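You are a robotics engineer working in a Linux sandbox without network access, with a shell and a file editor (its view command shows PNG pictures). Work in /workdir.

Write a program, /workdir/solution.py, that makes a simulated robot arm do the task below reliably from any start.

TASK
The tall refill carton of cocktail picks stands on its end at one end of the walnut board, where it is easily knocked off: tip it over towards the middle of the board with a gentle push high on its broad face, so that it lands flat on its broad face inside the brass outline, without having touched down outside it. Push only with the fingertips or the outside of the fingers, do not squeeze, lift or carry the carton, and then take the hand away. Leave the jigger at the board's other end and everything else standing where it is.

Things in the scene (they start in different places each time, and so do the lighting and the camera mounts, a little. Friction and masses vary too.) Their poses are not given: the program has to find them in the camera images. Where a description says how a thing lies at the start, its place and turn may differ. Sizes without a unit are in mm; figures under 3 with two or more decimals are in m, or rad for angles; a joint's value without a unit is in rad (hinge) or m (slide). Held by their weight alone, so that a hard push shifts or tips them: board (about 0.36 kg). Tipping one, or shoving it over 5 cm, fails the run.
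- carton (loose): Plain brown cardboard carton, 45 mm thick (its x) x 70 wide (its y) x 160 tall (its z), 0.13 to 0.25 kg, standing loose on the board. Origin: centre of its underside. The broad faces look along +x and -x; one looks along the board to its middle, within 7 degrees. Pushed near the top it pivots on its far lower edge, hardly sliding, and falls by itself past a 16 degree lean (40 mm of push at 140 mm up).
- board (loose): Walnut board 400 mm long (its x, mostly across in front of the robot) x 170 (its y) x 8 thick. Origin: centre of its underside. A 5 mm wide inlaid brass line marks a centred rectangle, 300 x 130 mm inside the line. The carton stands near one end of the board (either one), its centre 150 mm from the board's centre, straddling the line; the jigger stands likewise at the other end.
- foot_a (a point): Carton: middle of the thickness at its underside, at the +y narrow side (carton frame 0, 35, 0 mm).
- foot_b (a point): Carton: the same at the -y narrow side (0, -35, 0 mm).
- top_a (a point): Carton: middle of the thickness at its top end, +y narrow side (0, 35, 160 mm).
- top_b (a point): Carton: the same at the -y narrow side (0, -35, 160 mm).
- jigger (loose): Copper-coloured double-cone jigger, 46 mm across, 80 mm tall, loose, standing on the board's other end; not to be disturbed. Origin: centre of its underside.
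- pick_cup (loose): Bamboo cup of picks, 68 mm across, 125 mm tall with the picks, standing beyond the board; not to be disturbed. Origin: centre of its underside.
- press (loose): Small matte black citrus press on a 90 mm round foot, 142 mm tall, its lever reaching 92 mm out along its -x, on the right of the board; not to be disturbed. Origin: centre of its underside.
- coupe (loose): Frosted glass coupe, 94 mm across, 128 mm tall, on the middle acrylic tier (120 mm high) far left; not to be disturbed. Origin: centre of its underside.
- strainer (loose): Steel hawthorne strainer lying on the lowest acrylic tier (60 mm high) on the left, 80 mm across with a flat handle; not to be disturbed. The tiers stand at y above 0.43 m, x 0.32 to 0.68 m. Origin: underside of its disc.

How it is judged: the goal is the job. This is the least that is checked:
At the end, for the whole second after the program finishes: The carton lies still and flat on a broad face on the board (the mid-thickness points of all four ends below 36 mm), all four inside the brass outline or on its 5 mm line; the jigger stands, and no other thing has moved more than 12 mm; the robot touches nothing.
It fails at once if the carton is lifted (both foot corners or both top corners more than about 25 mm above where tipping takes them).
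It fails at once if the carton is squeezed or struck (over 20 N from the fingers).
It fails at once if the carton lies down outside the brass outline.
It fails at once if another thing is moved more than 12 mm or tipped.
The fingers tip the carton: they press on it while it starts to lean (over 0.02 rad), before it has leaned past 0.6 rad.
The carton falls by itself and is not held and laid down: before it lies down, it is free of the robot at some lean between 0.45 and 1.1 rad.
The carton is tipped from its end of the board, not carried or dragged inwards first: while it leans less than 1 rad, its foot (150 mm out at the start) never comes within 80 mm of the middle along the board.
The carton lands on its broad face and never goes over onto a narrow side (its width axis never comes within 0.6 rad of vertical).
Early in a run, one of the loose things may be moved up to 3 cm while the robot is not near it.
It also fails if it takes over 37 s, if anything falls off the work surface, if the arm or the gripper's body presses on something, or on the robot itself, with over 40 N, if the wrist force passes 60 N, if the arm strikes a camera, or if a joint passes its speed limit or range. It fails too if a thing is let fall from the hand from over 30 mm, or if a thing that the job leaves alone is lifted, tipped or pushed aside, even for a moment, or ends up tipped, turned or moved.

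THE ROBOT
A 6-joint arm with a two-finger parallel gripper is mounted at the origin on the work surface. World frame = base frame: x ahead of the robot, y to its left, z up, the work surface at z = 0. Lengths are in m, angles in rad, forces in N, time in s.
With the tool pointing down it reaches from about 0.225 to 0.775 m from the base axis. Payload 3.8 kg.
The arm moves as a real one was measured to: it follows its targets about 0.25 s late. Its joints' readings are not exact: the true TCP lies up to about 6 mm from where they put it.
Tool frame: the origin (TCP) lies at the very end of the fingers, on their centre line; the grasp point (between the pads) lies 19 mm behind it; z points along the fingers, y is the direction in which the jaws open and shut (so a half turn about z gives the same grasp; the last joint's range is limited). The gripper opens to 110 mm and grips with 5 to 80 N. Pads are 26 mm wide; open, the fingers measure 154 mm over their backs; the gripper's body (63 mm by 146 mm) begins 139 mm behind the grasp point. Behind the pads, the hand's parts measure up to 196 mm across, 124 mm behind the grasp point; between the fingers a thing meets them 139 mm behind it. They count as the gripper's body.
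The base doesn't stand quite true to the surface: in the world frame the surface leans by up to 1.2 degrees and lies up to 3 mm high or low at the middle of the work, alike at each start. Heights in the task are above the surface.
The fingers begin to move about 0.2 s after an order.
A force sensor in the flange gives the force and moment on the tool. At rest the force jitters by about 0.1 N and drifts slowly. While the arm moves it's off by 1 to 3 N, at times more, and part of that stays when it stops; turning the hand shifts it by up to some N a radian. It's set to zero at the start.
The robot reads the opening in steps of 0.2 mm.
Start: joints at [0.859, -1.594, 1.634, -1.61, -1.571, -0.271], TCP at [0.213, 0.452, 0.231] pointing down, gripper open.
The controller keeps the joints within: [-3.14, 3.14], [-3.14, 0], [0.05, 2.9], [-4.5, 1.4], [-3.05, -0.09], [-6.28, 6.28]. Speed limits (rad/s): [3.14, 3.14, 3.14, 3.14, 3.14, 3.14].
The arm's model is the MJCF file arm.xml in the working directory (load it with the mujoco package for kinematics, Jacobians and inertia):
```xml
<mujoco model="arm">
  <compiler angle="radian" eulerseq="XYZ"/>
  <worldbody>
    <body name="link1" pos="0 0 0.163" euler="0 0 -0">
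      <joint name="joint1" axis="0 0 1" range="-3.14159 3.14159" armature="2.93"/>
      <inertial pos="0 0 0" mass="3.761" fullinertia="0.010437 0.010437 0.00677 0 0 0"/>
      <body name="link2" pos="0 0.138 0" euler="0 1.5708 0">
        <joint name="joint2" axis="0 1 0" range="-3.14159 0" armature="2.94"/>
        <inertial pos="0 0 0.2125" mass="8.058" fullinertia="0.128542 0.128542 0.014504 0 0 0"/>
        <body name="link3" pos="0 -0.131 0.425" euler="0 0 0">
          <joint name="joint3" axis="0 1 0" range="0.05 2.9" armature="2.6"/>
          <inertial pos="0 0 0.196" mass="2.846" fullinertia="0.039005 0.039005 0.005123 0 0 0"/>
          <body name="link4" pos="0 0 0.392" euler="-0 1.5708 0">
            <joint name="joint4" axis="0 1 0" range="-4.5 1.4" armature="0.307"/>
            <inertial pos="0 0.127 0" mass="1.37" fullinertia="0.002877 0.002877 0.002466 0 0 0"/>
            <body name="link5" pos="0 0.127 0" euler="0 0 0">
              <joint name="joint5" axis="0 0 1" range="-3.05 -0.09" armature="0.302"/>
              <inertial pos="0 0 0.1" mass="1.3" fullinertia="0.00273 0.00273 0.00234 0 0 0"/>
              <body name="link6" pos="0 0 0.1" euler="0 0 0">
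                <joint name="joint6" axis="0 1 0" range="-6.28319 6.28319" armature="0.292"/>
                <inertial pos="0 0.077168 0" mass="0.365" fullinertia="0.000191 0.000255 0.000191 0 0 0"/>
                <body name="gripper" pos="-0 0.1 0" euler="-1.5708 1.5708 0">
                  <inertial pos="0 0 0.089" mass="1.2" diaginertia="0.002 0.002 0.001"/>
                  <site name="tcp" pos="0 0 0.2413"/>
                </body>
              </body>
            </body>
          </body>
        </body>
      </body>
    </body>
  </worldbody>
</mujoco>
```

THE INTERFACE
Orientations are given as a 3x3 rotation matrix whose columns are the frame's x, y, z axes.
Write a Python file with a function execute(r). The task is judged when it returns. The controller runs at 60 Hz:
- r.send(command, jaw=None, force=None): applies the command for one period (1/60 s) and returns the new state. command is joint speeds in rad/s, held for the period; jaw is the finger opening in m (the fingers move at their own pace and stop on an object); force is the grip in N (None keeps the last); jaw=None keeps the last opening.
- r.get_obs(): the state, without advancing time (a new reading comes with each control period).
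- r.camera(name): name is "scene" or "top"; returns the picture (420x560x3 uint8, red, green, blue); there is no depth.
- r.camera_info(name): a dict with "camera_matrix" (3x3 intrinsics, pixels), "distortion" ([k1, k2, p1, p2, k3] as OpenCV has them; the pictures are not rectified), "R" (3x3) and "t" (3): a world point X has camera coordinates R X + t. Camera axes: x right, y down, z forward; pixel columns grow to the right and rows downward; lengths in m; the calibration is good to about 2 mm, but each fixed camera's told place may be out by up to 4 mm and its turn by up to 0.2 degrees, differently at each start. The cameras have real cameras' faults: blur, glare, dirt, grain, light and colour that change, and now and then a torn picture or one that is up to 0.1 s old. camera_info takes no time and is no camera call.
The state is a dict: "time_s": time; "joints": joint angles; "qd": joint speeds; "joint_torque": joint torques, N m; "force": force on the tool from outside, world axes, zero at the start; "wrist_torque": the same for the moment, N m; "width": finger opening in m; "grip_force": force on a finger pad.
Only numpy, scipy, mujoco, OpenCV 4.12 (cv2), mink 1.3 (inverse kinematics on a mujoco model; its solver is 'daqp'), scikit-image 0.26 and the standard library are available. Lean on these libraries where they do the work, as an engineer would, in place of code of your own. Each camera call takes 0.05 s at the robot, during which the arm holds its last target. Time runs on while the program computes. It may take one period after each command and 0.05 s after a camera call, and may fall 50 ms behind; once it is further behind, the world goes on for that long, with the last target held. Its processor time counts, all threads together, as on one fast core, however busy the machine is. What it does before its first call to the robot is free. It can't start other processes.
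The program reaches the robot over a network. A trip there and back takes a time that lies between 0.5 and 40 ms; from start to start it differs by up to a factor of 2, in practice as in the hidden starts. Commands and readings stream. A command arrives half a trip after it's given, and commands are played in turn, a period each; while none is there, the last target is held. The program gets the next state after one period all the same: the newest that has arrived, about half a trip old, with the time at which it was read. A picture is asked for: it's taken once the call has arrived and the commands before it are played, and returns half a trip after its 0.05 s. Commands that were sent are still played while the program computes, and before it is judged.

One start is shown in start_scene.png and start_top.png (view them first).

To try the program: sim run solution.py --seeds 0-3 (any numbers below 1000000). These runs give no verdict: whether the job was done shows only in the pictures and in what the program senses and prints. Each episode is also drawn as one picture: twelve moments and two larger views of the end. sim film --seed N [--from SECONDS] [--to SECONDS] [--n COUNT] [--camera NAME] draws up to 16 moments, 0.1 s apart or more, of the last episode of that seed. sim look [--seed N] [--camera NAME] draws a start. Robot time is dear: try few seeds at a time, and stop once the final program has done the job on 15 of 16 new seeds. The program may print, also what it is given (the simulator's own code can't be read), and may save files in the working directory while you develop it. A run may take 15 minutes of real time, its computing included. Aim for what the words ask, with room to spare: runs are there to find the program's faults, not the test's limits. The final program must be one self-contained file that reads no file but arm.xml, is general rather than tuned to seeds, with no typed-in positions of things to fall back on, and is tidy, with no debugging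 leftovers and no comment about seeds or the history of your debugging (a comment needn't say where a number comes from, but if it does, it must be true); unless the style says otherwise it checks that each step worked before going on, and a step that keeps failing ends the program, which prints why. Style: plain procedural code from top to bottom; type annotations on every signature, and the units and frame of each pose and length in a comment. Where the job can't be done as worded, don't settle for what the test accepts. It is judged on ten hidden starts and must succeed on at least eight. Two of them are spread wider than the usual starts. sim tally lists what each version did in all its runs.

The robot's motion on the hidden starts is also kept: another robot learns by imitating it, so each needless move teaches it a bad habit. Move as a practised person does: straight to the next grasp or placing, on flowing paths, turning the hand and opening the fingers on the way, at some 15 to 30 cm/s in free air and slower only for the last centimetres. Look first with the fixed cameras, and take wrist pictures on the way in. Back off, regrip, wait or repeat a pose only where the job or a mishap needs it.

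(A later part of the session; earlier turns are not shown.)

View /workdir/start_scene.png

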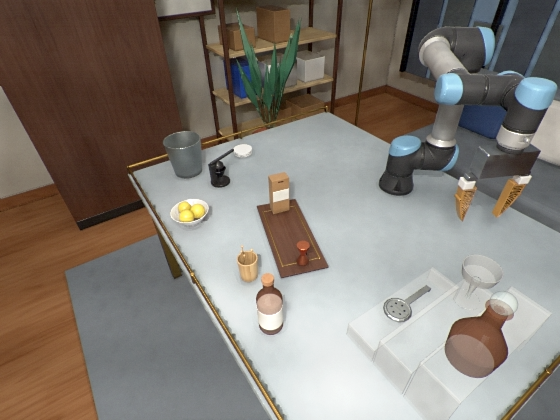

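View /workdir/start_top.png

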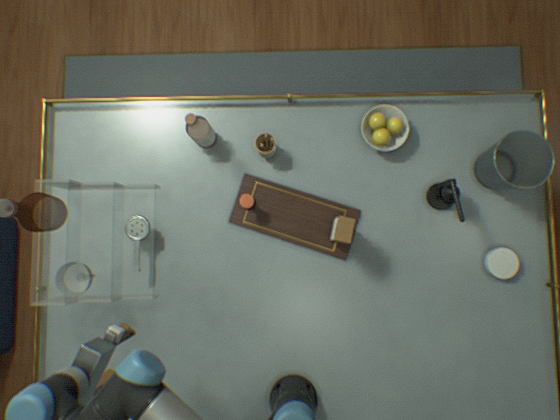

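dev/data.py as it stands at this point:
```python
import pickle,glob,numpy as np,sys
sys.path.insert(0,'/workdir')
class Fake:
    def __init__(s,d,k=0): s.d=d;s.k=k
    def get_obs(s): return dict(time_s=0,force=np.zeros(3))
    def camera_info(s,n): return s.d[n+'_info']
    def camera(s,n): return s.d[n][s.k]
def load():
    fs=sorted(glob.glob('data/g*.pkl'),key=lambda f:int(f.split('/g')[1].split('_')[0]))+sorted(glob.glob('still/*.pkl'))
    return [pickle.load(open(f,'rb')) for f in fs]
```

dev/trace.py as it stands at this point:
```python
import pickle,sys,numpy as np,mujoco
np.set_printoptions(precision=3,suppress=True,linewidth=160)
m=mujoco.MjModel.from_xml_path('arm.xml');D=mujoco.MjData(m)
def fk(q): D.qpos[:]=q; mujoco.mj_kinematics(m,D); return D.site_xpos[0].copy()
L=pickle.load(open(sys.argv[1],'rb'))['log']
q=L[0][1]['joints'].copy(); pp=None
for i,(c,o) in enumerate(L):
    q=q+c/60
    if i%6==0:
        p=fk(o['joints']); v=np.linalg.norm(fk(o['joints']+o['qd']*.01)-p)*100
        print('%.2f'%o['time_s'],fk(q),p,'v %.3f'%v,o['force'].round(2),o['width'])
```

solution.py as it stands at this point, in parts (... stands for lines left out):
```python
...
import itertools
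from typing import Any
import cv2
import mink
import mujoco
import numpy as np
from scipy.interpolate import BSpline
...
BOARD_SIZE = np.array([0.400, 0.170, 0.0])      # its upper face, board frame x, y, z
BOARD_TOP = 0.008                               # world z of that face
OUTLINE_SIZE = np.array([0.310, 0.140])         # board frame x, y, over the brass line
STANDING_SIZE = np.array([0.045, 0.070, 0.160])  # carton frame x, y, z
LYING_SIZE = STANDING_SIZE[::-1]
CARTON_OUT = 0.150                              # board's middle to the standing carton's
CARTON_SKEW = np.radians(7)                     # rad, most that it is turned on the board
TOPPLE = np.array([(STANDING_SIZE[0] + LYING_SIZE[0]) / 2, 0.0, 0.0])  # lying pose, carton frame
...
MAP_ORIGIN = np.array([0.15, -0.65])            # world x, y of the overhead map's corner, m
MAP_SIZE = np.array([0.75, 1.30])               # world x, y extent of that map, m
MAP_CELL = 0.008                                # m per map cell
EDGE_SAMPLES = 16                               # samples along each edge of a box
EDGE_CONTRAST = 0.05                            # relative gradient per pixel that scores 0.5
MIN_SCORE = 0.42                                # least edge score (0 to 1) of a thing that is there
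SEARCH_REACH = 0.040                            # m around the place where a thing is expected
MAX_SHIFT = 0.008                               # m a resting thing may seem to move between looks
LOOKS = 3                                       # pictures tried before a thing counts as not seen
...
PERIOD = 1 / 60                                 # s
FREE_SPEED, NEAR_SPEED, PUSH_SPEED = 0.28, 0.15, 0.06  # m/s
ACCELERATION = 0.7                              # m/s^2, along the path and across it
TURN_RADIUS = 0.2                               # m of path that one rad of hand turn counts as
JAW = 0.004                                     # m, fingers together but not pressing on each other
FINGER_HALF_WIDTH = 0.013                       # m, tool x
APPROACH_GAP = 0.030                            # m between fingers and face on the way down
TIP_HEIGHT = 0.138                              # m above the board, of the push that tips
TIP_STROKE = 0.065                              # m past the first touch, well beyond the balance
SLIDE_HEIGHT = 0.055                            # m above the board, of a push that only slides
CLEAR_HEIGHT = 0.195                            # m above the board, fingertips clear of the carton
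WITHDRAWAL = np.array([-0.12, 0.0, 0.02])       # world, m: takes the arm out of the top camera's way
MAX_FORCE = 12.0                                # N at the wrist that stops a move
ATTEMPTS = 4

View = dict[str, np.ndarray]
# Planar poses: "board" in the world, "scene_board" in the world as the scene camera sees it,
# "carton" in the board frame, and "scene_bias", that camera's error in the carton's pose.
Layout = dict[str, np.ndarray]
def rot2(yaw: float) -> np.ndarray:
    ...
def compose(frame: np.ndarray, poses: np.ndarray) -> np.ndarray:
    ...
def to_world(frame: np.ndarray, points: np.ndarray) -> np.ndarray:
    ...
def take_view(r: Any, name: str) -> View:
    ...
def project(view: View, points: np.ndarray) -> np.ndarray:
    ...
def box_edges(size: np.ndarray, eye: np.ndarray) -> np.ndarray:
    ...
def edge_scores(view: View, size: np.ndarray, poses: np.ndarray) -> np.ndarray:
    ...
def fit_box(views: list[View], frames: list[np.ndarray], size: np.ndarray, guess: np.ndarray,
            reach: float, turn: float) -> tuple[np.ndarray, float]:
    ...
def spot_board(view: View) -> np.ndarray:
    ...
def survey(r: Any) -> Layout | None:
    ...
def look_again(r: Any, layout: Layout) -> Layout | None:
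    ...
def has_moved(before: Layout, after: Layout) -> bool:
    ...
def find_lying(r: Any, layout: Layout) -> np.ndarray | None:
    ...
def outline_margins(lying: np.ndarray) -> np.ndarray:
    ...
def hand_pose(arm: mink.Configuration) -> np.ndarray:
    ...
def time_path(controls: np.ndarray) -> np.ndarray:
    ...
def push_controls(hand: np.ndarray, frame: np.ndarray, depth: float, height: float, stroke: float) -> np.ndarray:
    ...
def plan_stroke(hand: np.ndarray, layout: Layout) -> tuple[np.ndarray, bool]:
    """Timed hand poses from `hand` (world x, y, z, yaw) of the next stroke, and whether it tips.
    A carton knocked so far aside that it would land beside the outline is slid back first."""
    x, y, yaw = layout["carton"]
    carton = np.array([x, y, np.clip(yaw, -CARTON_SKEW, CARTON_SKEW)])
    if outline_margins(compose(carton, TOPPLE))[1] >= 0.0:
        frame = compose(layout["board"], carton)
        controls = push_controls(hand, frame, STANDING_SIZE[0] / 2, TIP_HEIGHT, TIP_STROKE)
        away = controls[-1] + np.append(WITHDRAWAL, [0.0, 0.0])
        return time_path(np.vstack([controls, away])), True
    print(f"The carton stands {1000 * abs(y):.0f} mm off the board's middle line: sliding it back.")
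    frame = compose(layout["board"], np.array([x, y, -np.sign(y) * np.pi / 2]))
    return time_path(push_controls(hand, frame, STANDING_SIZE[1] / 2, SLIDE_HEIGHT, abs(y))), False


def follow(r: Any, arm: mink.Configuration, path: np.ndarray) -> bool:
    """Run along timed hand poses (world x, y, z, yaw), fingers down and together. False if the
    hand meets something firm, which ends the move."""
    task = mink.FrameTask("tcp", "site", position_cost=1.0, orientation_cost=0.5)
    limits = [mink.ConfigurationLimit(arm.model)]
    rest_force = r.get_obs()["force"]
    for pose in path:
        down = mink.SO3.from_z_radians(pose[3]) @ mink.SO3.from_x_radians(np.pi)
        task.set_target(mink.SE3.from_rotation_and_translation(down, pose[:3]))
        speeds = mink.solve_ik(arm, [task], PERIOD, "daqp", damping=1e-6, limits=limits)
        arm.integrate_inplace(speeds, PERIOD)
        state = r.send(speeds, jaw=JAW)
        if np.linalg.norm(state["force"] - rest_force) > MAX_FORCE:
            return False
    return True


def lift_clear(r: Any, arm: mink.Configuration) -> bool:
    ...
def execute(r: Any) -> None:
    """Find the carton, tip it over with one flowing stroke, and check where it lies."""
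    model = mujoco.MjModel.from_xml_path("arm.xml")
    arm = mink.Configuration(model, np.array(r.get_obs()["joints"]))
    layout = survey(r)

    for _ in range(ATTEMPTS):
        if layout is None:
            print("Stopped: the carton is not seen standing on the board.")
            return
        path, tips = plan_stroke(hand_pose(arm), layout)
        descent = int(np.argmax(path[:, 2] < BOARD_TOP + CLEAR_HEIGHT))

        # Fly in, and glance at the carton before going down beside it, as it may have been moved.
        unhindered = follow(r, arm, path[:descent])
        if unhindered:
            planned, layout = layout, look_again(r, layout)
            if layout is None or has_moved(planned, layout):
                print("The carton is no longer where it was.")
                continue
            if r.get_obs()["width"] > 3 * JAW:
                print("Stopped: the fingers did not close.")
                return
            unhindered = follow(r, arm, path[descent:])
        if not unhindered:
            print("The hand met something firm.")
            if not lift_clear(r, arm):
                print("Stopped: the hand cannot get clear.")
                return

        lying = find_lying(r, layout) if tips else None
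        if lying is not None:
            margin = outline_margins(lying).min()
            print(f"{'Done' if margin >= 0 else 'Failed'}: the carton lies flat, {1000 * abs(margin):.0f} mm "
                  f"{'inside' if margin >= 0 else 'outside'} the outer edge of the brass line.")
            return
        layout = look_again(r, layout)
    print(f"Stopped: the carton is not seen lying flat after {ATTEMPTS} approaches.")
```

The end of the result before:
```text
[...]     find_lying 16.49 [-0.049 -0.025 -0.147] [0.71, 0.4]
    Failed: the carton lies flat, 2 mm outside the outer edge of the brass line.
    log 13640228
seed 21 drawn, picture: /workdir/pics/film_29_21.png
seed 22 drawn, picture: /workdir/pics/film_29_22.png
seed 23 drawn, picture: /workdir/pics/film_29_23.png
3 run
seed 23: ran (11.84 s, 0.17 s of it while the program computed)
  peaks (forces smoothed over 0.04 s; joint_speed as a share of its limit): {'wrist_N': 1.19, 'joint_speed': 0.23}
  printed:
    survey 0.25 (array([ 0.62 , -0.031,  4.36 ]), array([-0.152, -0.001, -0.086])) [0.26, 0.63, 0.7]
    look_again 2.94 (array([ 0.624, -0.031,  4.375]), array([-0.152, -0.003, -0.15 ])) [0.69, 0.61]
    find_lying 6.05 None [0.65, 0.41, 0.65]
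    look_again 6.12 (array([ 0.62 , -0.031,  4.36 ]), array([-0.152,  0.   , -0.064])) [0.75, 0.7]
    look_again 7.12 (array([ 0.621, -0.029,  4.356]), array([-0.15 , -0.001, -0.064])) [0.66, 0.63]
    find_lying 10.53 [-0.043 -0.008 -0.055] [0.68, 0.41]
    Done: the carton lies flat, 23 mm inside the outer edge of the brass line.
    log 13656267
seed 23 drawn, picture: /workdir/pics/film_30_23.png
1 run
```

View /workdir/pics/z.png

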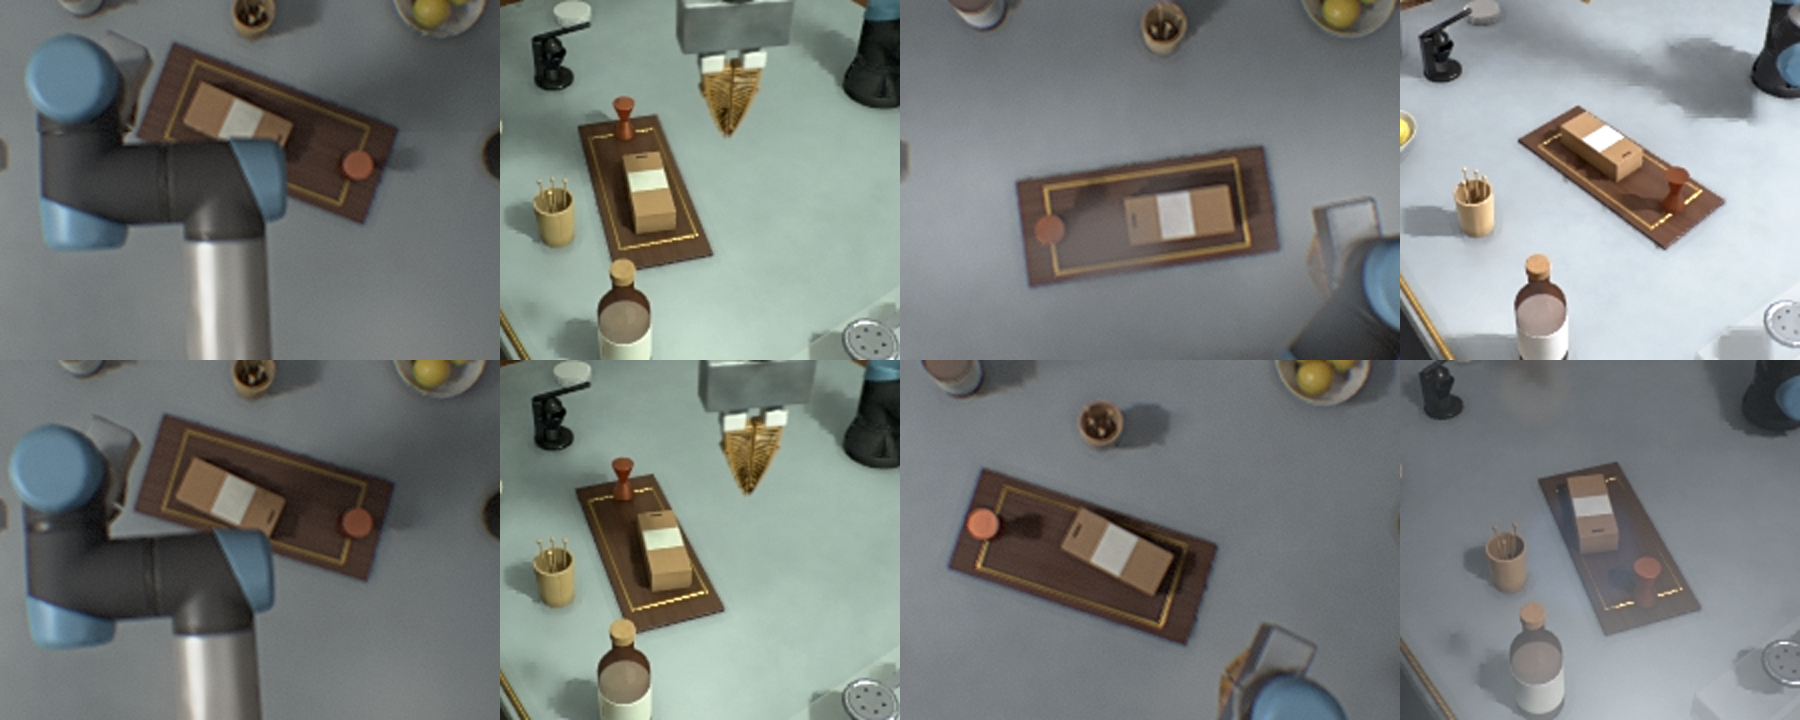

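```bash
cd /workdir; cat > dev/t7.py <<'E'
from data import *
import solution as S, mink, mujoco
np.set_printoptions(precision=3,suppress=True,linewidth=200)
class F(Fake):
    def send(s,c,jaw=None): s.c.append(c); s.p.append(S.hand_pose(s.arm)); s.q.append(s.arm.q); s.t.append(np.arccos(min(1,-s.arm.data.site_xmat[0][8]))); return s.get_obs()
for B in [(.64,.1,4.2),(.66,.1,4.1),(.66,.2,4.1),(.68,-.15,2.2),(.38,0,.9),(.38,0,5.4),(.36,-.2,.9),(.4,.22,5.4),(.55,-.22,1.57)]:
    m=S.load_model() if hasattr(S,'load_model') else mujoco.MjModel.from_xml_path('arm.xml')
    r=F(None); r.c=[];r.p=[];r.q=[];r.t=[]
    r.arm=arm=mink.Configuration(m,np.array([0.858696, -1.594296,  1.6338  , -1.610304, -1.5708  , -0.271308]))
    p,_=S.plan_stroke(S.hand_pose(arm),dict(board=np.array(B),carton=np.array([-.15,0,0]))); S.follow(r,arm,p)
    R=np.hypot(*p[:,:2].T)
    print(B,'radius %.3f %.3f'%(R.min(),R.max()),'err %.4f'%np.abs(np.array(r.p)-p)[:,:3].max(),'tilt %.3f'%max(r.t),'qd %.2f'%np.abs(r.c).max(),'qdd %.1f'%(np.abs(np.diff(r.c,axis=0)).max()*60),'q3',np.array(r.q)[:,2].min().round(2),np.array(r.q)[:,2].max().round(2))
E
python dev/t7.py; python dev/trace.py logs/13578721.pkl | awk 'NR>20'
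```

```text
(0.64, 0.1, 4.2) radius 0.500 0.805 err 0.0000 tilt 0.000 qd 1.21 qdd 8.2 q3 0.42 1.63
(0.66, 0.1, 4.1) radius 0.500 0.837 err 0.0060 tilt 0.010 qd 7.98 qdd 508.0 q3 0.05 1.63
(0.66, 0.2, 4.1) radius 0.500 0.876 err 0.0242 tilt 0.043 qd 6.34 qdd 347.1 q3 0.05 1.63
(0.68, -0.15, 2.2) radius 0.444 0.876 err 0.0247 tilt 0.042 qd 10.24 qdd 626.7 q3 0.05 1.75
(0.38, 0, 0.9) radius 0.211 0.499 err 0.0001 tilt 0.000 qd 1.28 qdd 12.2 q3 1.64 2.22
(0.38, 0, 5.4) radius 0.207 0.499 err 0.0000 tilt 0.000 qd 1.47 qdd 19.0 q3 1.64 2.22
(0.36, -0.2, 0.9) radius 0.217 0.499 err 0.0000 tilt 0.000 qd 1.42 qdd 15.4 q3 1.64 2.06
(0.4, 0.22, 5.4) radius 0.412 0.500 err 0.0000 tilt 0.000 qd 1.50 qdd 20.2 q3 1.63 1.94
(0.55, -0.22, 1.57) radius 0.359 0.706 err 0.0000 tilt 0.000 qd 0.93 qdd 15.1 q3 1.02 1.9
2.29 [0.421 0.006 0.236] [0.391 0.074 0.237] v 0.264 [-1.96 -1.2   1.3 ] 0.00408
2.39 [ 0.432 -0.017  0.235] [0.402 0.05  0.237] v 0.263 [-2.75  0.56  0.73] 0.00408
2.49 [ 0.442 -0.04   0.234] [0.413 0.027 0.236] v 0.261 [-2.07 -0.09  0.5 ] 0.00408
2.59 [ 0.453 -0.063  0.233] [0.424 0.003 0.236] v 0.258 [-2.95 -0.96  1.55] 0.00408
2.69 [ 0.463 -0.085  0.231] [ 0.435 -0.02   0.235] v 0.255 [-2.58 -0.4   1.07] 0.00408
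2.79 [ 0.473 -0.107  0.228] [ 0.445 -0.043  0.234] v 0.252 [-2.26  0.72  1.34] 0.00408
2.89 [ 0.481 -0.123  0.225] [ 0.456 -0.066  0.233] v 0.246 [-1.82  0.18  1.23] 0.00408
2.99 [ 0.486 -0.133  0.221] [ 0.466 -0.087  0.23 ] v 0.225 [-2.53 -1.5   1.42] 0.00408
3.09 [ 0.487 -0.135  0.216] [ 0.474 -0.106  0.228] v 0.183 [-1.9  -2.39  0.22] 0.00408
3.19 [ 0.487 -0.134  0.206] [ 0.48  -0.119  0.224] v 0.124 [-2.93 -1.66 -0.07] 0.00408
3.38 [ 0.487 -0.133  0.19 ] [ 0.485 -0.131  0.213] v 0.066 [-3.4  -0.98  0.63] 0.00408
3.48 [ 0.486 -0.131  0.175] [ 0.486 -0.133  0.207] v 0.076 [-2.65 -1.62  1.5 ] 0.00408
3.58 [ 0.486 -0.13   0.163] [ 0.487 -0.133  0.197] v 0.112 [-2.62 -2.24  1.06] 0.00408
3.68 [ 0.486 -0.126  0.153] [ 0.487 -0.132  0.185] v 0.123 [-2.47 -1.24  0.66] 0.00408
3.78 [ 0.485 -0.119  0.147] [ 0.486 -0.131  0.173] v 0.119 [-2.63 -1.29  1.68] 0.00408
3.88 [ 0.484 -0.112  0.146] [ 0.486 -0.128  0.163] v 0.103 [-3.28 -2.15  0.18] 0.00408
3.98 [ 0.482 -0.105  0.146] [ 0.485 -0.123  0.155] v 0.085 [-2.26 -1.46 -0.14] 0.00408
4.08 [ 0.482 -0.098  0.146] [ 0.484 -0.117  0.15 ] v 0.073 [-2.49 -1.38 -0.39] 0.00408
4.18 [ 0.481 -0.092  0.146] [ 0.483 -0.11   0.148] v 0.068 [-2.85 -1.74 -0.25] 0.00408
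4.28 [ 0.48  -0.086  0.146] [ 0.482 -0.104  0.147] v 0.067 [-2.41 -2.06 -0.36] 0.00408
4.38 [ 0.479 -0.08   0.146] [ 0.481 -0.097  0.146] v 0.066 [-3.37 -1.87  0.68] 0.00408
4.48 [ 0.478 -0.074  0.146] [ 0.481 -0.091  0.146] v 0.063 [-3.12 -0.95  1.14] 0.00408
4.58 [ 0.477 -0.068  0.146] [ 0.48  -0.085  0.146] v 0.060 [-2.26 -0.93 -0.14] 0.00408
4.68 [ 0.476 -0.062  0.146] [ 0.479 -0.079  0.146] v 0.061 [-2.11 -1.52 -0.04] 0.00408
4.78 [ 0.475 -0.056  0.146] [ 0.478 -0.073  0.146] v 0.060 [-2.31 -1.86  0.95] 0.00408
4.88 [ 0.474 -0.05   0.146] [ 0.477 -0.067  0.146] v 0.061 [-2.89 -1.4   0.41] 0.00408
4.98 [ 0.474 -0.044  0.146] [ 0.476 -0.061  0.146] v 0.060 [-2.88 -1.43  0.42] 0.00408
5.08 [ 0.473 -0.038  0.146] [ 0.475 -0.055  0.146] v 0.060 [-3.28 -1.81  0.41] 0.00408
5.18 [ 0.472 -0.034  0.146] [ 0.474 -0.049  0.146] v 0.060 [-3.06 -1.79  0.33] 0.00408
5.28 [ 0.472 -0.036  0.148] [ 0.474 -0.043  0.146] v 0.055 [-3.56 -1.95  0.17] 0.00408
5.38 [ 0.473 -0.043  0.154] [ 0.473 -0.039  0.146] v 0.031 [-3.34 -1.43  0.07] 0.00408
5.48 [ 0.475 -0.055  0.164] [ 0.473 -0.038  0.147] v 0.027 [-3.82 -1.58  0.21] 0.00408
5.58 [ 0.478 -0.072  0.18 ] [ 0.473 -0.041  0.151] v 0.081 [-3.57  0.01 -0.28] 0.00408
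5.68 [ 0.48  -0.089  0.195] [ 0.475 -0.049  0.159] v 0.145 [-4.35 -0.43 -0.2 ] 0.00408
5.78 [ 0.481 -0.1    0.207] [ 0.477 -0.062  0.171] v 0.192 [-3.89 -1.17  1.58] 0.00408
5.88 [ 0.476 -0.109  0.216] [ 0.479 -0.076  0.184] v 0.189 [-2.83 -1.05  0.03] 0.00408
5.98 [ 0.463 -0.117  0.226] [ 0.48  -0.089  0.196] v 0.166 [-3.49 -2.07  1.25] 0.00408
6.08 [ 0.441 -0.123  0.236] [ 0.477 -0.1    0.207] v 0.157 [-2.38 -0.96  0.15] 0.00408
6.18 [ 0.414 -0.126  0.243] [ 0.468 -0.109  0.218] v 0.183 [-1.46 -1.97  1.5 ] 0.00408
6.28 [ 0.392 -0.127  0.248] [ 0.452 -0.117  0.227] v 0.223 [-2.86 -0.53  1.26] 0.00408
6.38 [ 0.376 -0.128  0.251] [ 0.431 -0.122  0.236] v 0.234 [-3.98 -1.56  0.35] 0.00408
6.48 [ 0.368 -0.128  0.253] [ 0.41  -0.126  0.243] v 0.208 [-3.7  -3.27 -0.21] 0.00408
```

```bash
cd /workdir; python - <<'E'
s=open('solution.py').read()
s=s.replace('''MAX_FORCE =''','''NEAREST_X = 0.28                                # world, m: the withdrawal stays this far from the base
MIN_ELBOW = 0.6                                 # rad; further out, the hand tilts to gain reach
MAX_JOINT_SPEED = 2.0                           # rad/s
MAX_FORCE =''')
s=s.replace('''[0.0, 0.0])
        return time_path(np.vstack([controls, away]))''','''[0.0, 0.0])
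        away[0] = max(away[0], NEAREST_X)
        return time_path(np.vstack([controls, away]))''')
s=s.replace('''orientation_cost=0.5)
    limits = [mink.ConfigurationLimit(arm.model)]
''','''orientation_cost=0.05)
    joint_speeds = {arm.model.joint(i).name: MAX_JOINT_SPEED for i in range(arm.model.njnt)}
    limits = [mink.ConfigurationLimit(arm.model, gain=0.1), mink.VelocityLimit(arm.model, joint_speeds)]
''')
s=s.replace('''    model = mujoco.MjModel.from_xml_path("arm.xml")
''','''    model = mujoco.MjModel.from_xml_path("arm.xml")
    model.joint("joint3").range[0] = MIN_ELBOW
''')
open('solution.py','w').write(s)
E
sed -i "s/^    r=F(None)/    m.joint('joint3').range[0]=S.MIN_ELBOW\n&/" dev/t7.py; python dev/t7.py; cat solution.py
```

```text
(0.64, 0.1, 4.2) radius 0.500 0.805 err 0.0003 tilt 0.057 qd 1.21 qdd 38.6 q3 0.6 1.63
(0.66, 0.1, 4.1) radius 0.500 0.837 err 0.0008 tilt 0.132 qd 1.34 qdd 60.6 q3 0.6 1.63
(0.66, 0.2, 4.1) radius 0.500 0.876 err 0.0013 tilt 0.225 qd 1.10 qdd 17.5 q3 0.6 1.63
(0.68, -0.15, 2.2) radius 0.444 0.876 err 0.0013 tilt 0.224 qd 1.07 qdd 15.5 q3 0.6 1.75
(0.38, 0, 0.9) radius 0.233 0.499 err 0.0000 tilt 0.000 qd 1.28 qdd 12.2 q3 1.64 2.22
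(0.38, 0, 5.4) radius 0.294 0.499 err 0.0000 tilt 0.000 qd 1.47 qdd 19.0 q3 1.64 2.22
(0.36, -0.2, 0.9) radius 0.217 0.499 err 0.0000 tilt 0.000 qd 1.42 qdd 15.4 q3 1.64 2.06
(0.4, 0.22, 5.4) radius 0.450 0.500 err 0.0000 tilt 0.000 qd 1.50 qdd 20.2 q3 1.63 1.94
(0.55, -0.22, 1.57) radius 0.359 0.706 err 0.0000 tilt 0.000 qd 0.93 qdd 15.1 q3 1.02 1.9
"""Tip the standing carton over onto the middle of the walnut board.

Lengths are in m, angles in rad, times in s, forces in N. World frame = robot base frame.
A planar pose is an array (x, y, yaw). In this program the board frame has its origin in the
middle of the board and +x pointing away from the carton's end; the carton frame has its
origin in the middle of the standing carton's underside and +x the way it is to fall.
"""
import itertools
from typing import Any

import cv2
import mink
import mujoco
import numpy as np
from scipy.interpolate import BSpline

# The things, m.
BOARD_SIZE = np.array([0.400, 0.170, 0.0])      # its upper face, board frame x, y, z
BOARD_TOP = 0.008                               # world z of that face
OUTLINE_SIZE = np.array([0.310, 0.140])         # board frame x, y, over the brass line
STANDING_SIZE = np.array([0.045, 0.070, 0.160])  # carton frame x, y, z
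LYING_SIZE = STANDING_SIZE[::-1]
CARTON_OUT = 0.150                              # board's middle to the standing carton's
CARTON_SKEW = np.radians(7)                     # rad, most that it is turned on the board
TOPPLE = np.array([(STANDING_SIZE[0] + LYING_SIZE[0]) / 2, 0.0, 0.0])  # lying pose, carton frame

# Seeing.
MAP_ORIGIN = np.array([0.15, -0.65])            # world x, y of the overhead map's corner, m
MAP_SIZE = np.array([0.75, 1.30])               # world x, y extent of that map, m
MAP_CELL = 0.008                                # m per map cell
EDGE_SAMPLES = 16                               # samples along each edge of a box
EDGE_CONTRAST = 0.05                            # relative gradient per pixel that scores 0.5
MIN_SCORE = 0.42                                # least edge score (0 to 1) of a thing that is there
SEARCH_REACH = 0.040                            # m around the place where a thing is expected
MAX_SHIFT = 0.008                               # m a resting thing may seem to move between looks
LOOKS = 3                                       # pictures tried before a thing counts as not seen

# Moving.
PERIOD = 1 / 60                                 # s
FREE_SPEED, NEAR_SPEED, PUSH_SPEED = 0.28, 0.15, 0.06  # m/s
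ACCELERATION = 0.7                              # m/s^2, along the path and across it
TURN_RADIUS = 0.2                               # m of path that one rad of hand turn counts as
JAW = 0.004                                     # m, fingers together but not pressing on each other
FINGER_HALF_WIDTH = 0.013                       # m, tool x
APPROACH_GAP = 0.030                            # m between fingers and face on the way down
TIP_HEIGHT = 0.138                              # m above the board, of the push that tips
TIP_STROKE = 0.065                              # m past the first touch, well beyond the balance
SLIDE_HEIGHT = 0.055                            # m above the board, of a push that only slides
CLEAR_HEIGHT = 0.195                            # m above the board, fingertips clear of the carton
WITHDRAWAL = np.array([-0.12, 0.0, 0.02])       # world, m: takes the arm out of the top camera's way
NEAREST_X = 0.28                                # world, m: the withdrawal stays this far from the base
MIN_ELBOW = 0.6                                 # rad; further out, the hand tilts to gain reach
MAX_JOINT_SPEED = 2.0                           # rad/s
MAX_FORCE = 12.0                                # N at the wrist that stops a move
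ATTEMPTS = 4

View = dict[str, np.ndarray]
# Planar poses: "board" in the world, "scene_board" in the world as the scene camera sees it,
# "carton" in the board frame, and "scene_bias", that camera's error in the carton's pose.
Layout = dict[str, np.ndarray]


def rot2(yaw: float) -> np.ndarray:
    """2x2 matrix of a turn by yaw (rad) about the vertical."""
    return np.array([[np.cos(yaw), -np.sin(yaw)], [np.sin(yaw), np.cos(yaw)]])


def compose(frame: np.ndarray, poses: np.ndarray) -> np.ndarray:
    """Planar poses (..., 3) given in `frame`, in the frame that `frame` itself is given in."""
    xy = poses[..., :2] @ rot2(frame[2]).T + frame[:2]
    return np.concatenate([xy, poses[..., 2:] + frame[2]], axis=-1)


def to_world(frame: np.ndarray, points: np.ndarray) -> np.ndarray:
    """World points (n, 3), m, of points in a frame that lies on the board at a world planar pose."""
    return np.column_stack([points[:, :2] @ rot2(frame[2]).T + frame[:2], points[:, 2] + BOARD_TOP])


def take_view(r: Any, name: str) -> View:
    """An undistorted picture, the camera's world position (m), its projection (world m to
    pixels) and the picture's colour structure tensor (xx, xy, yy), relative to local brightness."""
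    info = r.camera_info(name)
    matrix, distortion, turn, shift = (np.asarray(info[k]) for k in ("camera_matrix", "distortion", "R", "t"))
    picture = cv2.undistort(r.camera(name), matrix, distortion)
    smooth = cv2.GaussianBlur(picture.astype(np.float32), (0, 0), 0.8)
    level = cv2.blur(smooth, (15, 15)) + 25.0
    gx = cv2.Sobel(smooth, cv2.CV_32F, 1, 0, scale=1 / 8) / level
    gy = cv2.Sobel(smooth, cv2.CV_32F, 0, 1, scale=1 / 8) / level
    edges = cv2.merge([cv2.transform(p, np.full((1, 3), 1 / 3)) for p in (gx * gx, gx * gy, gy * gy)])
    return {"picture": picture, "edges": edges, "eye": -turn.T @ shift,
            "projection": matrix @ np.column_stack([turn, shift])}


def project(view: View, points: np.ndarray) -> np.ndarray:
    """Pixel columns and rows of world points (..., 3), m."""
    rays = points @ view["projection"][:, :3].T + view["projection"][:, 3]
    return (rays[..., :2] / rays[..., 2:]).astype(np.float32)


def box_edges(size: np.ndarray, eye: np.ndarray) -> np.ndarray:
    """The edges (n, 2, 3) of a box standing on its frame's origin that show from `eye`; box frame, m."""
    bounds = size * np.array([[-0.5, -0.5, 0.0], [0.5, 0.5, 1.0]])
    face_shows = np.array([eye < bounds[0], eye > bounds[1]])
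    edges = []
    for along, side_a, side_b in itertools.product(np.flatnonzero(size), (0, 1), (0, 1)):
        a, b = (along + 1) % 3, (along + 2) % 3
        if face_shows[side_a, a] or face_shows[side_b, b]:
            edge = bounds.copy()
            edge[:, a], edge[:, b] = bounds[side_a, a], bounds[side_b, b]
            edges.append(edge)
    return np.unique(edges, axis=0)


def edge_scores(view: View, size: np.ndarray, poses: np.ndarray) -> np.ndarray:
    """How well (0 to 1) the edges of a box (size in m) at the height of the board's face fit the
    picture, for each of the neighbouring world planar poses (n, 3)."""
    middle = poses.mean(axis=0)
    eye = np.append(rot2(-middle[2]) @ (view["eye"][:2] - middle[:2]), view["eye"][2] - BOARD_TOP)
    edges = box_edges(size, eye)
    points = np.vstack([np.linspace(*edge, 2 * EDGE_SAMPLES + 1)[1::2] for edge in edges])
    spans = np.vstack([np.diff(project(view, to_world(middle, edge)), axis=0) for edge in edges])
    tangents = np.repeat(spans, EDGE_SAMPLES, axis=0)
    pixel_lengths = np.linalg.norm(tangents, axis=1) + 1e-6
    tx, ty = tangents.T / pixel_lengths

    cos, sin = np.cos(poses[:, 2:]), np.sin(poses[:, 2:])
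    world = np.empty((len(poses), len(points), 3))
    world[..., 0] = poses[:, :1] + cos * points[:, 0] - sin * points[:, 1]
    world[..., 1] = poses[:, 1:2] + sin * points[:, 0] + cos * points[:, 1]
    world[..., 2] = points[:, 2] + BOARD_TOP
    xx, xy, yy = cv2.split(cv2.remap(view["edges"], project(view, world), None, cv2.INTER_LINEAR))
    across_minus_along = (xx - yy) * (ty * ty - tx * tx) - 4 * xy * tx * ty
    strength = np.sqrt(np.maximum(across_minus_along, 0.0))
    return (strength / (strength + EDGE_CONTRAST)) @ (pixel_lengths / pixel_lengths.sum())


def fit_box(views: list[View], frames: list[np.ndarray], size: np.ndarray, guess: np.ndarray,
            reach: float, turn: float) -> tuple[np.ndarray, float]:
    """Best planar pose of a box, and its score, within about `reach` (m) and `turn` (rad) of
    `guess`. Poses are in a frame whose world planar pose, as each view sees it, is in `frames`."""
    step = np.array([0.004, 0.004, 0.006 / size[:2].max()])
    counts = np.ceil(np.array([reach, reach, turn]) / step)
    pose, score = guess, 0.0
    for _ in range(3):
        grid = np.meshgrid(*(np.arange(-n, n + 1) for n in counts))
        poses = pose + np.stack(grid, axis=-1).reshape(-1, 3) * step
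        scores = np.mean([edge_scores(v, size, compose(f, poses)) for v, f in zip(views, frames)], axis=0)
        pose, score = poses[scores.argmax()], float(scores.max())
        step, counts = step / 2, (2, 2, 2)
    return pose, score


def spot_board(view: View) -> np.ndarray:
    """Rough world planar pose of the board: the best board-sized brown patch on the grey table."""
    cells = np.round(MAP_SIZE / MAP_CELL).astype(int)
    cell_to_world = np.array([[MAP_CELL, 0, MAP_ORIGIN[0]], [0, MAP_CELL, MAP_ORIGIN[1]],
                              [0, 0, BOARD_TOP], [0, 0, 1]])
    overhead = cv2.warpPerspective(cv2.blur(view["picture"], (3, 3)), view["projection"] @ cell_to_world,
                                   tuple(cells), flags=cv2.INTER_LINEAR | cv2.WARP_INVERSE_MAP)
    warmth = np.log((overhead[..., 0] + 10.0) / (overhead[..., 2] + 10.0))
    brown = np.clip((warmth - np.median(warmth)) / 0.25, 0.0, 1.0).astype(np.float32)

    half = int(0.62 * BOARD_SIZE[0] / MAP_CELL)
    offsets = np.stack(np.meshgrid(*[np.arange(-half, half + 1) * MAP_CELL] * 2), axis=-1)
    best, pose = -np.inf, np.zeros(3)
    for yaw in np.radians(np.arange(30, 151, 5)):
        outside = (np.abs(offsets @ rot2(yaw)) - BOARD_SIZE[:2] / 2).max(axis=-1)
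        patch, rim = outside <= 0, (outside > 0) & (outside < 0.025)
        match = cv2.filter2D(brown, -1, (patch / patch.sum() - rim / rim.sum()).astype(np.float32))
        _, peak, _, cell = cv2.minMaxLoc(match)
        if peak > best:
            best, pose = peak, np.append(MAP_ORIGIN + np.array(cell) * MAP_CELL, yaw)
    return pose


def survey(r: Any) -> Layout | None:
    """Find the board and the standing carton with both cameras; None if either is not seen."""
    for _ in range(LOOKS):
        views = [take_view(r, "top"), take_view(r, "scene")]
        rough = spot_board(views[0])
        boards, scores = zip(*(fit_box([v], [np.zeros(3)], BOARD_SIZE, rough, 0.024, 0.06) for v in views))
        ends = []
        for half_turn in (0.0, np.pi):
            frames = [board + [0.0, 0.0, half_turn] for board in boards]
            carton, score = fit_box(views, frames, STANDING_SIZE, np.array([-CARTON_OUT, 0.0, 0.0]),
                                    SEARCH_REACH, CARTON_SKEW)
            ends.append((score, frames, carton))
        score, frames, carton = max(ends, key=lambda end: end[0])
        if min(score, *scores) >= MIN_SCORE:
            in_scene, _ = fit_box(views[1:], frames[1:], STANDING_SIZE, carton, 0.008, 0.08)
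            return {"board": frames[0], "scene_board": frames[1], "carton": carton,
                    "scene_bias": in_scene - carton}
    return None


def look_again(r: Any, layout: Layout) -> Layout | None:
    """The layout brought up to date with the scene camera, whose view the arm leaves free; None
    if the board and the standing carton are not seen."""
    for _ in range(LOOKS):
        views = [take_view(r, "scene")]
        shift, board_score = fit_box(views, [layout["scene_board"]], BOARD_SIZE, np.zeros(3), SEARCH_REACH, 0.06)
        scene_board = compose(layout["scene_board"], shift)
        carton, score = fit_box(views, [scene_board], STANDING_SIZE, layout["carton"], SEARCH_REACH, CARTON_SKEW)
        if min(board_score, score) >= MIN_SCORE:
            return {**layout, "board": compose(layout["board"], shift), "scene_board": scene_board,
                    "carton": carton - layout["scene_bias"]}
    return None


def has_moved(before: Layout, after: Layout) -> bool:
    """Whether the board, or the carton on it, has shifted between two looks."""
    return any(np.linalg.norm(after[k][:2] - before[k][:2]) > MAX_SHIFT for k in ("board", "carton"))


def find_lying(r: Any, layout: Layout) -> np.ndarray | None:
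    """Planar pose (board frame) of the carton lying on its broad face; None if it is not seen so.
    It takes both cameras: from one alone, a standing carton can look much like a lying one."""
    frames = [layout["board"], layout["scene_board"]]
    for _ in range(LOOKS):
        views = [take_view(r, "top"), take_view(r, "scene")]
        pose, score = fit_box(views, frames, LYING_SIZE, compose(layout["carton"], TOPPLE), 0.024, 0.12)
        _, standing_score = fit_box(views, frames, STANDING_SIZE, layout["carton"], 0.008, 0.08)
        if score >= max(MIN_SCORE, standing_score):
            return pose
    return None


def outline_margins(lying: np.ndarray) -> np.ndarray:
    """Least distances (m, board frame x and y) from the corners of the carton, lying at a planar
    pose in the board frame, to the outer edge of the brass line; negative outside."""
    corners = np.array(list(itertools.product((-0.5, 0.5), repeat=2))) * LYING_SIZE[:2]
    return (OUTLINE_SIZE / 2 - np.abs(corners @ rot2(lying[2]).T + lying[:2])).min(axis=0)


def hand_pose(arm: mink.Configuration) -> np.ndarray:
    """The commanded TCP as world x, y, z (m) and the yaw (rad) of the tool's x axis."""
    tcp = arm.get_transform_frame_to_world("tcp", "site")
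    axes = tcp.rotation().as_matrix()
    return np.append(tcp.translation(), np.arctan2(axes[1, 0], axes[0, 0]))


def time_path(controls: np.ndarray) -> np.ndarray:
    """Hand poses (world x, y, z in m, yaw in rad), one per period, from rest to rest along the
    smooth curve of the control rows (x, y, z, yaw, speed limit in m/s)."""
    knots = np.r_[0, 0, np.linspace(0, 1, len(controls) - 1), 1, 1]
    curve = BSpline(knots, controls, 2)(np.linspace(0, 1, 600))
    moves = np.diff(curve[:, :4], axis=0) * [1, 1, 1, TURN_RADIUS]
    lengths = np.linalg.norm(moves, axis=1) + 1e-9
    bend = np.linalg.norm(np.diff(moves / lengths[:, None], axis=0), axis=1) / lengths[1:] + 1e-9
    speed = np.r_[0, np.minimum(curve[1:-1, 4], np.sqrt(ACCELERATION / bend)), 0]
    for i, length in enumerate(lengths):
        speed[i + 1] = min(speed[i + 1], np.sqrt(speed[i] ** 2 + 2 * ACCELERATION * length))
    for i, length in reversed(list(enumerate(lengths))):
        speed[i] = min(speed[i], np.sqrt(speed[i + 1] ** 2 + 2 * ACCELERATION * length))
    times = np.r_[0, np.cumsum(2 * lengths / (speed[:-1] + speed[1:]))]
    ticks = np.arange(PERIOD, times[-1] + PERIOD, PERIOD)
    return np.column_stack([np.interp(ticks, times, column) for column in curve[:, :4].T])


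def push_controls(hand: np.ndarray, frame: np.ndarray, depth: float, height: float, stroke: float) -> np.ndarray:
    """Control rows from `hand` (world x, y, z, yaw) over and down behind a face, through a push with
    the sides of both fingertips, and back up. The push runs along +x of `frame` (world planar
    pose), `height` m above the board and `stroke` m beyond the face, which lies at x = -`depth` m."""
    touch = -depth - FINGER_HALF_WIDTH
    behind, through = touch - APPROACH_GAP, touch + stroke
    route = np.array([  # x, y, z in `frame` (m), speed limit (m/s)
        [behind - 0.010, 0.0, CLEAR_HEIGHT + 0.045, FREE_SPEED],
        [behind - 0.005, 0.0, height + 0.040, NEAR_SPEED],
        [behind, 0.0, height, 1.5 * PUSH_SPEED],
        [touch, 0.0, height, PUSH_SPEED],
        [through, 0.0, height, PUSH_SPEED],
        [through, 0.0, height, PUSH_SPEED],
        [through - 0.030, 0.0, height + 0.025, FREE_SPEED],
        [behind, 0.0, CLEAR_HEIGHT + 0.030, FREE_SPEED]])
    yaw = hand[3] + (frame[2] - hand[3] + np.pi / 2) % np.pi - np.pi / 2
    controls = np.column_stack([to_world(frame, route[:, :3]), np.full(len(route), yaw), route[:, 3]])
    return np.vstack([np.append(hand, FREE_SPEED), controls])


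def plan_stroke(hand: np.ndarray, layout: Layout) -> tuple[np.ndarray, bool]:
    """Timed hand poses from `hand` (world x, y, z, yaw) of the next stroke, and whether it tips.
    A carton knocked so far aside that it would land beside the outline is slid back first."""
    x, y, yaw = layout["carton"]
    carton = np.array([x, y, np.clip(yaw, -CARTON_SKEW, CARTON_SKEW)])
    if outline_margins(compose(carton, TOPPLE))[1] >= 0.0:
        frame = compose(layout["board"], carton)
        controls = push_controls(hand, frame, STANDING_SIZE[0] / 2, TIP_HEIGHT, TIP_STROKE)
        away = controls[-1] + np.append(WITHDRAWAL, [0.0, 0.0])
        away[0] = max(away[0], NEAREST_X)
        return time_path(np.vstack([controls, away])), True
    print(f"The carton stands {1000 * abs(y):.0f} mm off the board's middle line: sliding it back.")
    frame = compose(layout["board"], np.array([x, y, -np.sign(y) * np.pi / 2]))
    return time_path(push_controls(hand, frame, STANDING_SIZE[1] / 2, SLIDE_HEIGHT, abs(y))), False


def follow(r: Any, arm: mink.Configuration, path: np.ndarray) -> bool:
    """Run along timed hand poses (world x, y, z, yaw), fingers down and together. False if the
    hand meets something firm, which ends the move."""
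    task = mink.FrameTask("tcp", "site", position_cost=1.0, orientation_cost=0.05)
    joint_speeds = {arm.model.joint(i).name: MAX_JOINT_SPEED for i in range(arm.model.njnt)}
    limits = [mink.ConfigurationLimit(arm.model, gain=0.1), mink.VelocityLimit(arm.model, joint_speeds)]
    rest_force = r.get_obs()["force"]
    for pose in path:
        down = mink.SO3.from_z_radians(pose[3]) @ mink.SO3.from_x_radians(np.pi)
        task.set_target(mink.SE3.from_rotation_and_translation(down, pose[:3]))
        speeds = mink.solve_ik(arm, [task], PERIOD, "daqp", damping=1e-6, limits=limits)
        arm.integrate_inplace(speeds, PERIOD)
        state = r.send(speeds, jaw=JAW)
        if np.linalg.norm(state["force"] - rest_force) > MAX_FORCE:
            return False
    return True


def lift_clear(r: Any, arm: mink.Configuration) -> bool:
    """Raise the hand straight up until it is above the carton; False if it is hindered."""
    start = np.append(hand_pose(arm), NEAR_SPEED)
    end = start + [0.0, 0.0, max(BOARD_TOP + CLEAR_HEIGHT - start[2], 0.0) + 0.030, 0.0, 0.0]
    return follow(r, arm, time_path(np.linspace(start, end, 3)))


def execute(r: Any) -> None:
    """Find the carton, tip it over with one flowing stroke, and check where it lies."""
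    model = mujoco.MjModel.from_xml_path("arm.xml")
    model.joint("joint3").range[0] = MIN_ELBOW
    arm = mink.Configuration(model, np.array(r.get_obs()["joints"]))
    layout = survey(r)

    for _ in range(ATTEMPTS):
        if layout is None:
            print("Stopped: the carton is not seen standing on the board.")
            return
        path, tips = plan_stroke(hand_pose(arm), layout)
        descent = int(np.argmax(path[:, 2] < BOARD_TOP + CLEAR_HEIGHT))

        # Fly in, and glance at the carton before going down beside it, as it may have been moved.
        unhindered = follow(r, arm, path[:descent])
        if unhindered:
            planned, layout = layout, look_again(r, layout)
            if layout is None or has_moved(planned, layout):
                print("The carton is no longer where it was.")
                continue
            if r.get_obs()["width"] > 3 * JAW:
                print("Stopped: the fingers did not close.")
                return
            unhindered = follow(r, arm, path[descent:])
        if not unhindered:
            print("The hand met something firm.")
            if not lift_clear(r, arm):
                print("Stopped: the hand cannot get clear.")
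                return

        lying = find_lying(r, layout) if tips else None
        if lying is not None:
            margin = outline_margins(lying).min()
            print(f"{'Done' if margin >= 0 else 'Failed'}: the carton lies flat, {1000 * abs(margin):.0f} mm "
                  f"{'inside' if margin >= 0 else 'outside'} the outer edge of the brass line.")
            return
        layout = look_again(r, layout)
    print(f"Stopped: the carton is not seen lying flat after {ATTEMPTS} approaches.")
```

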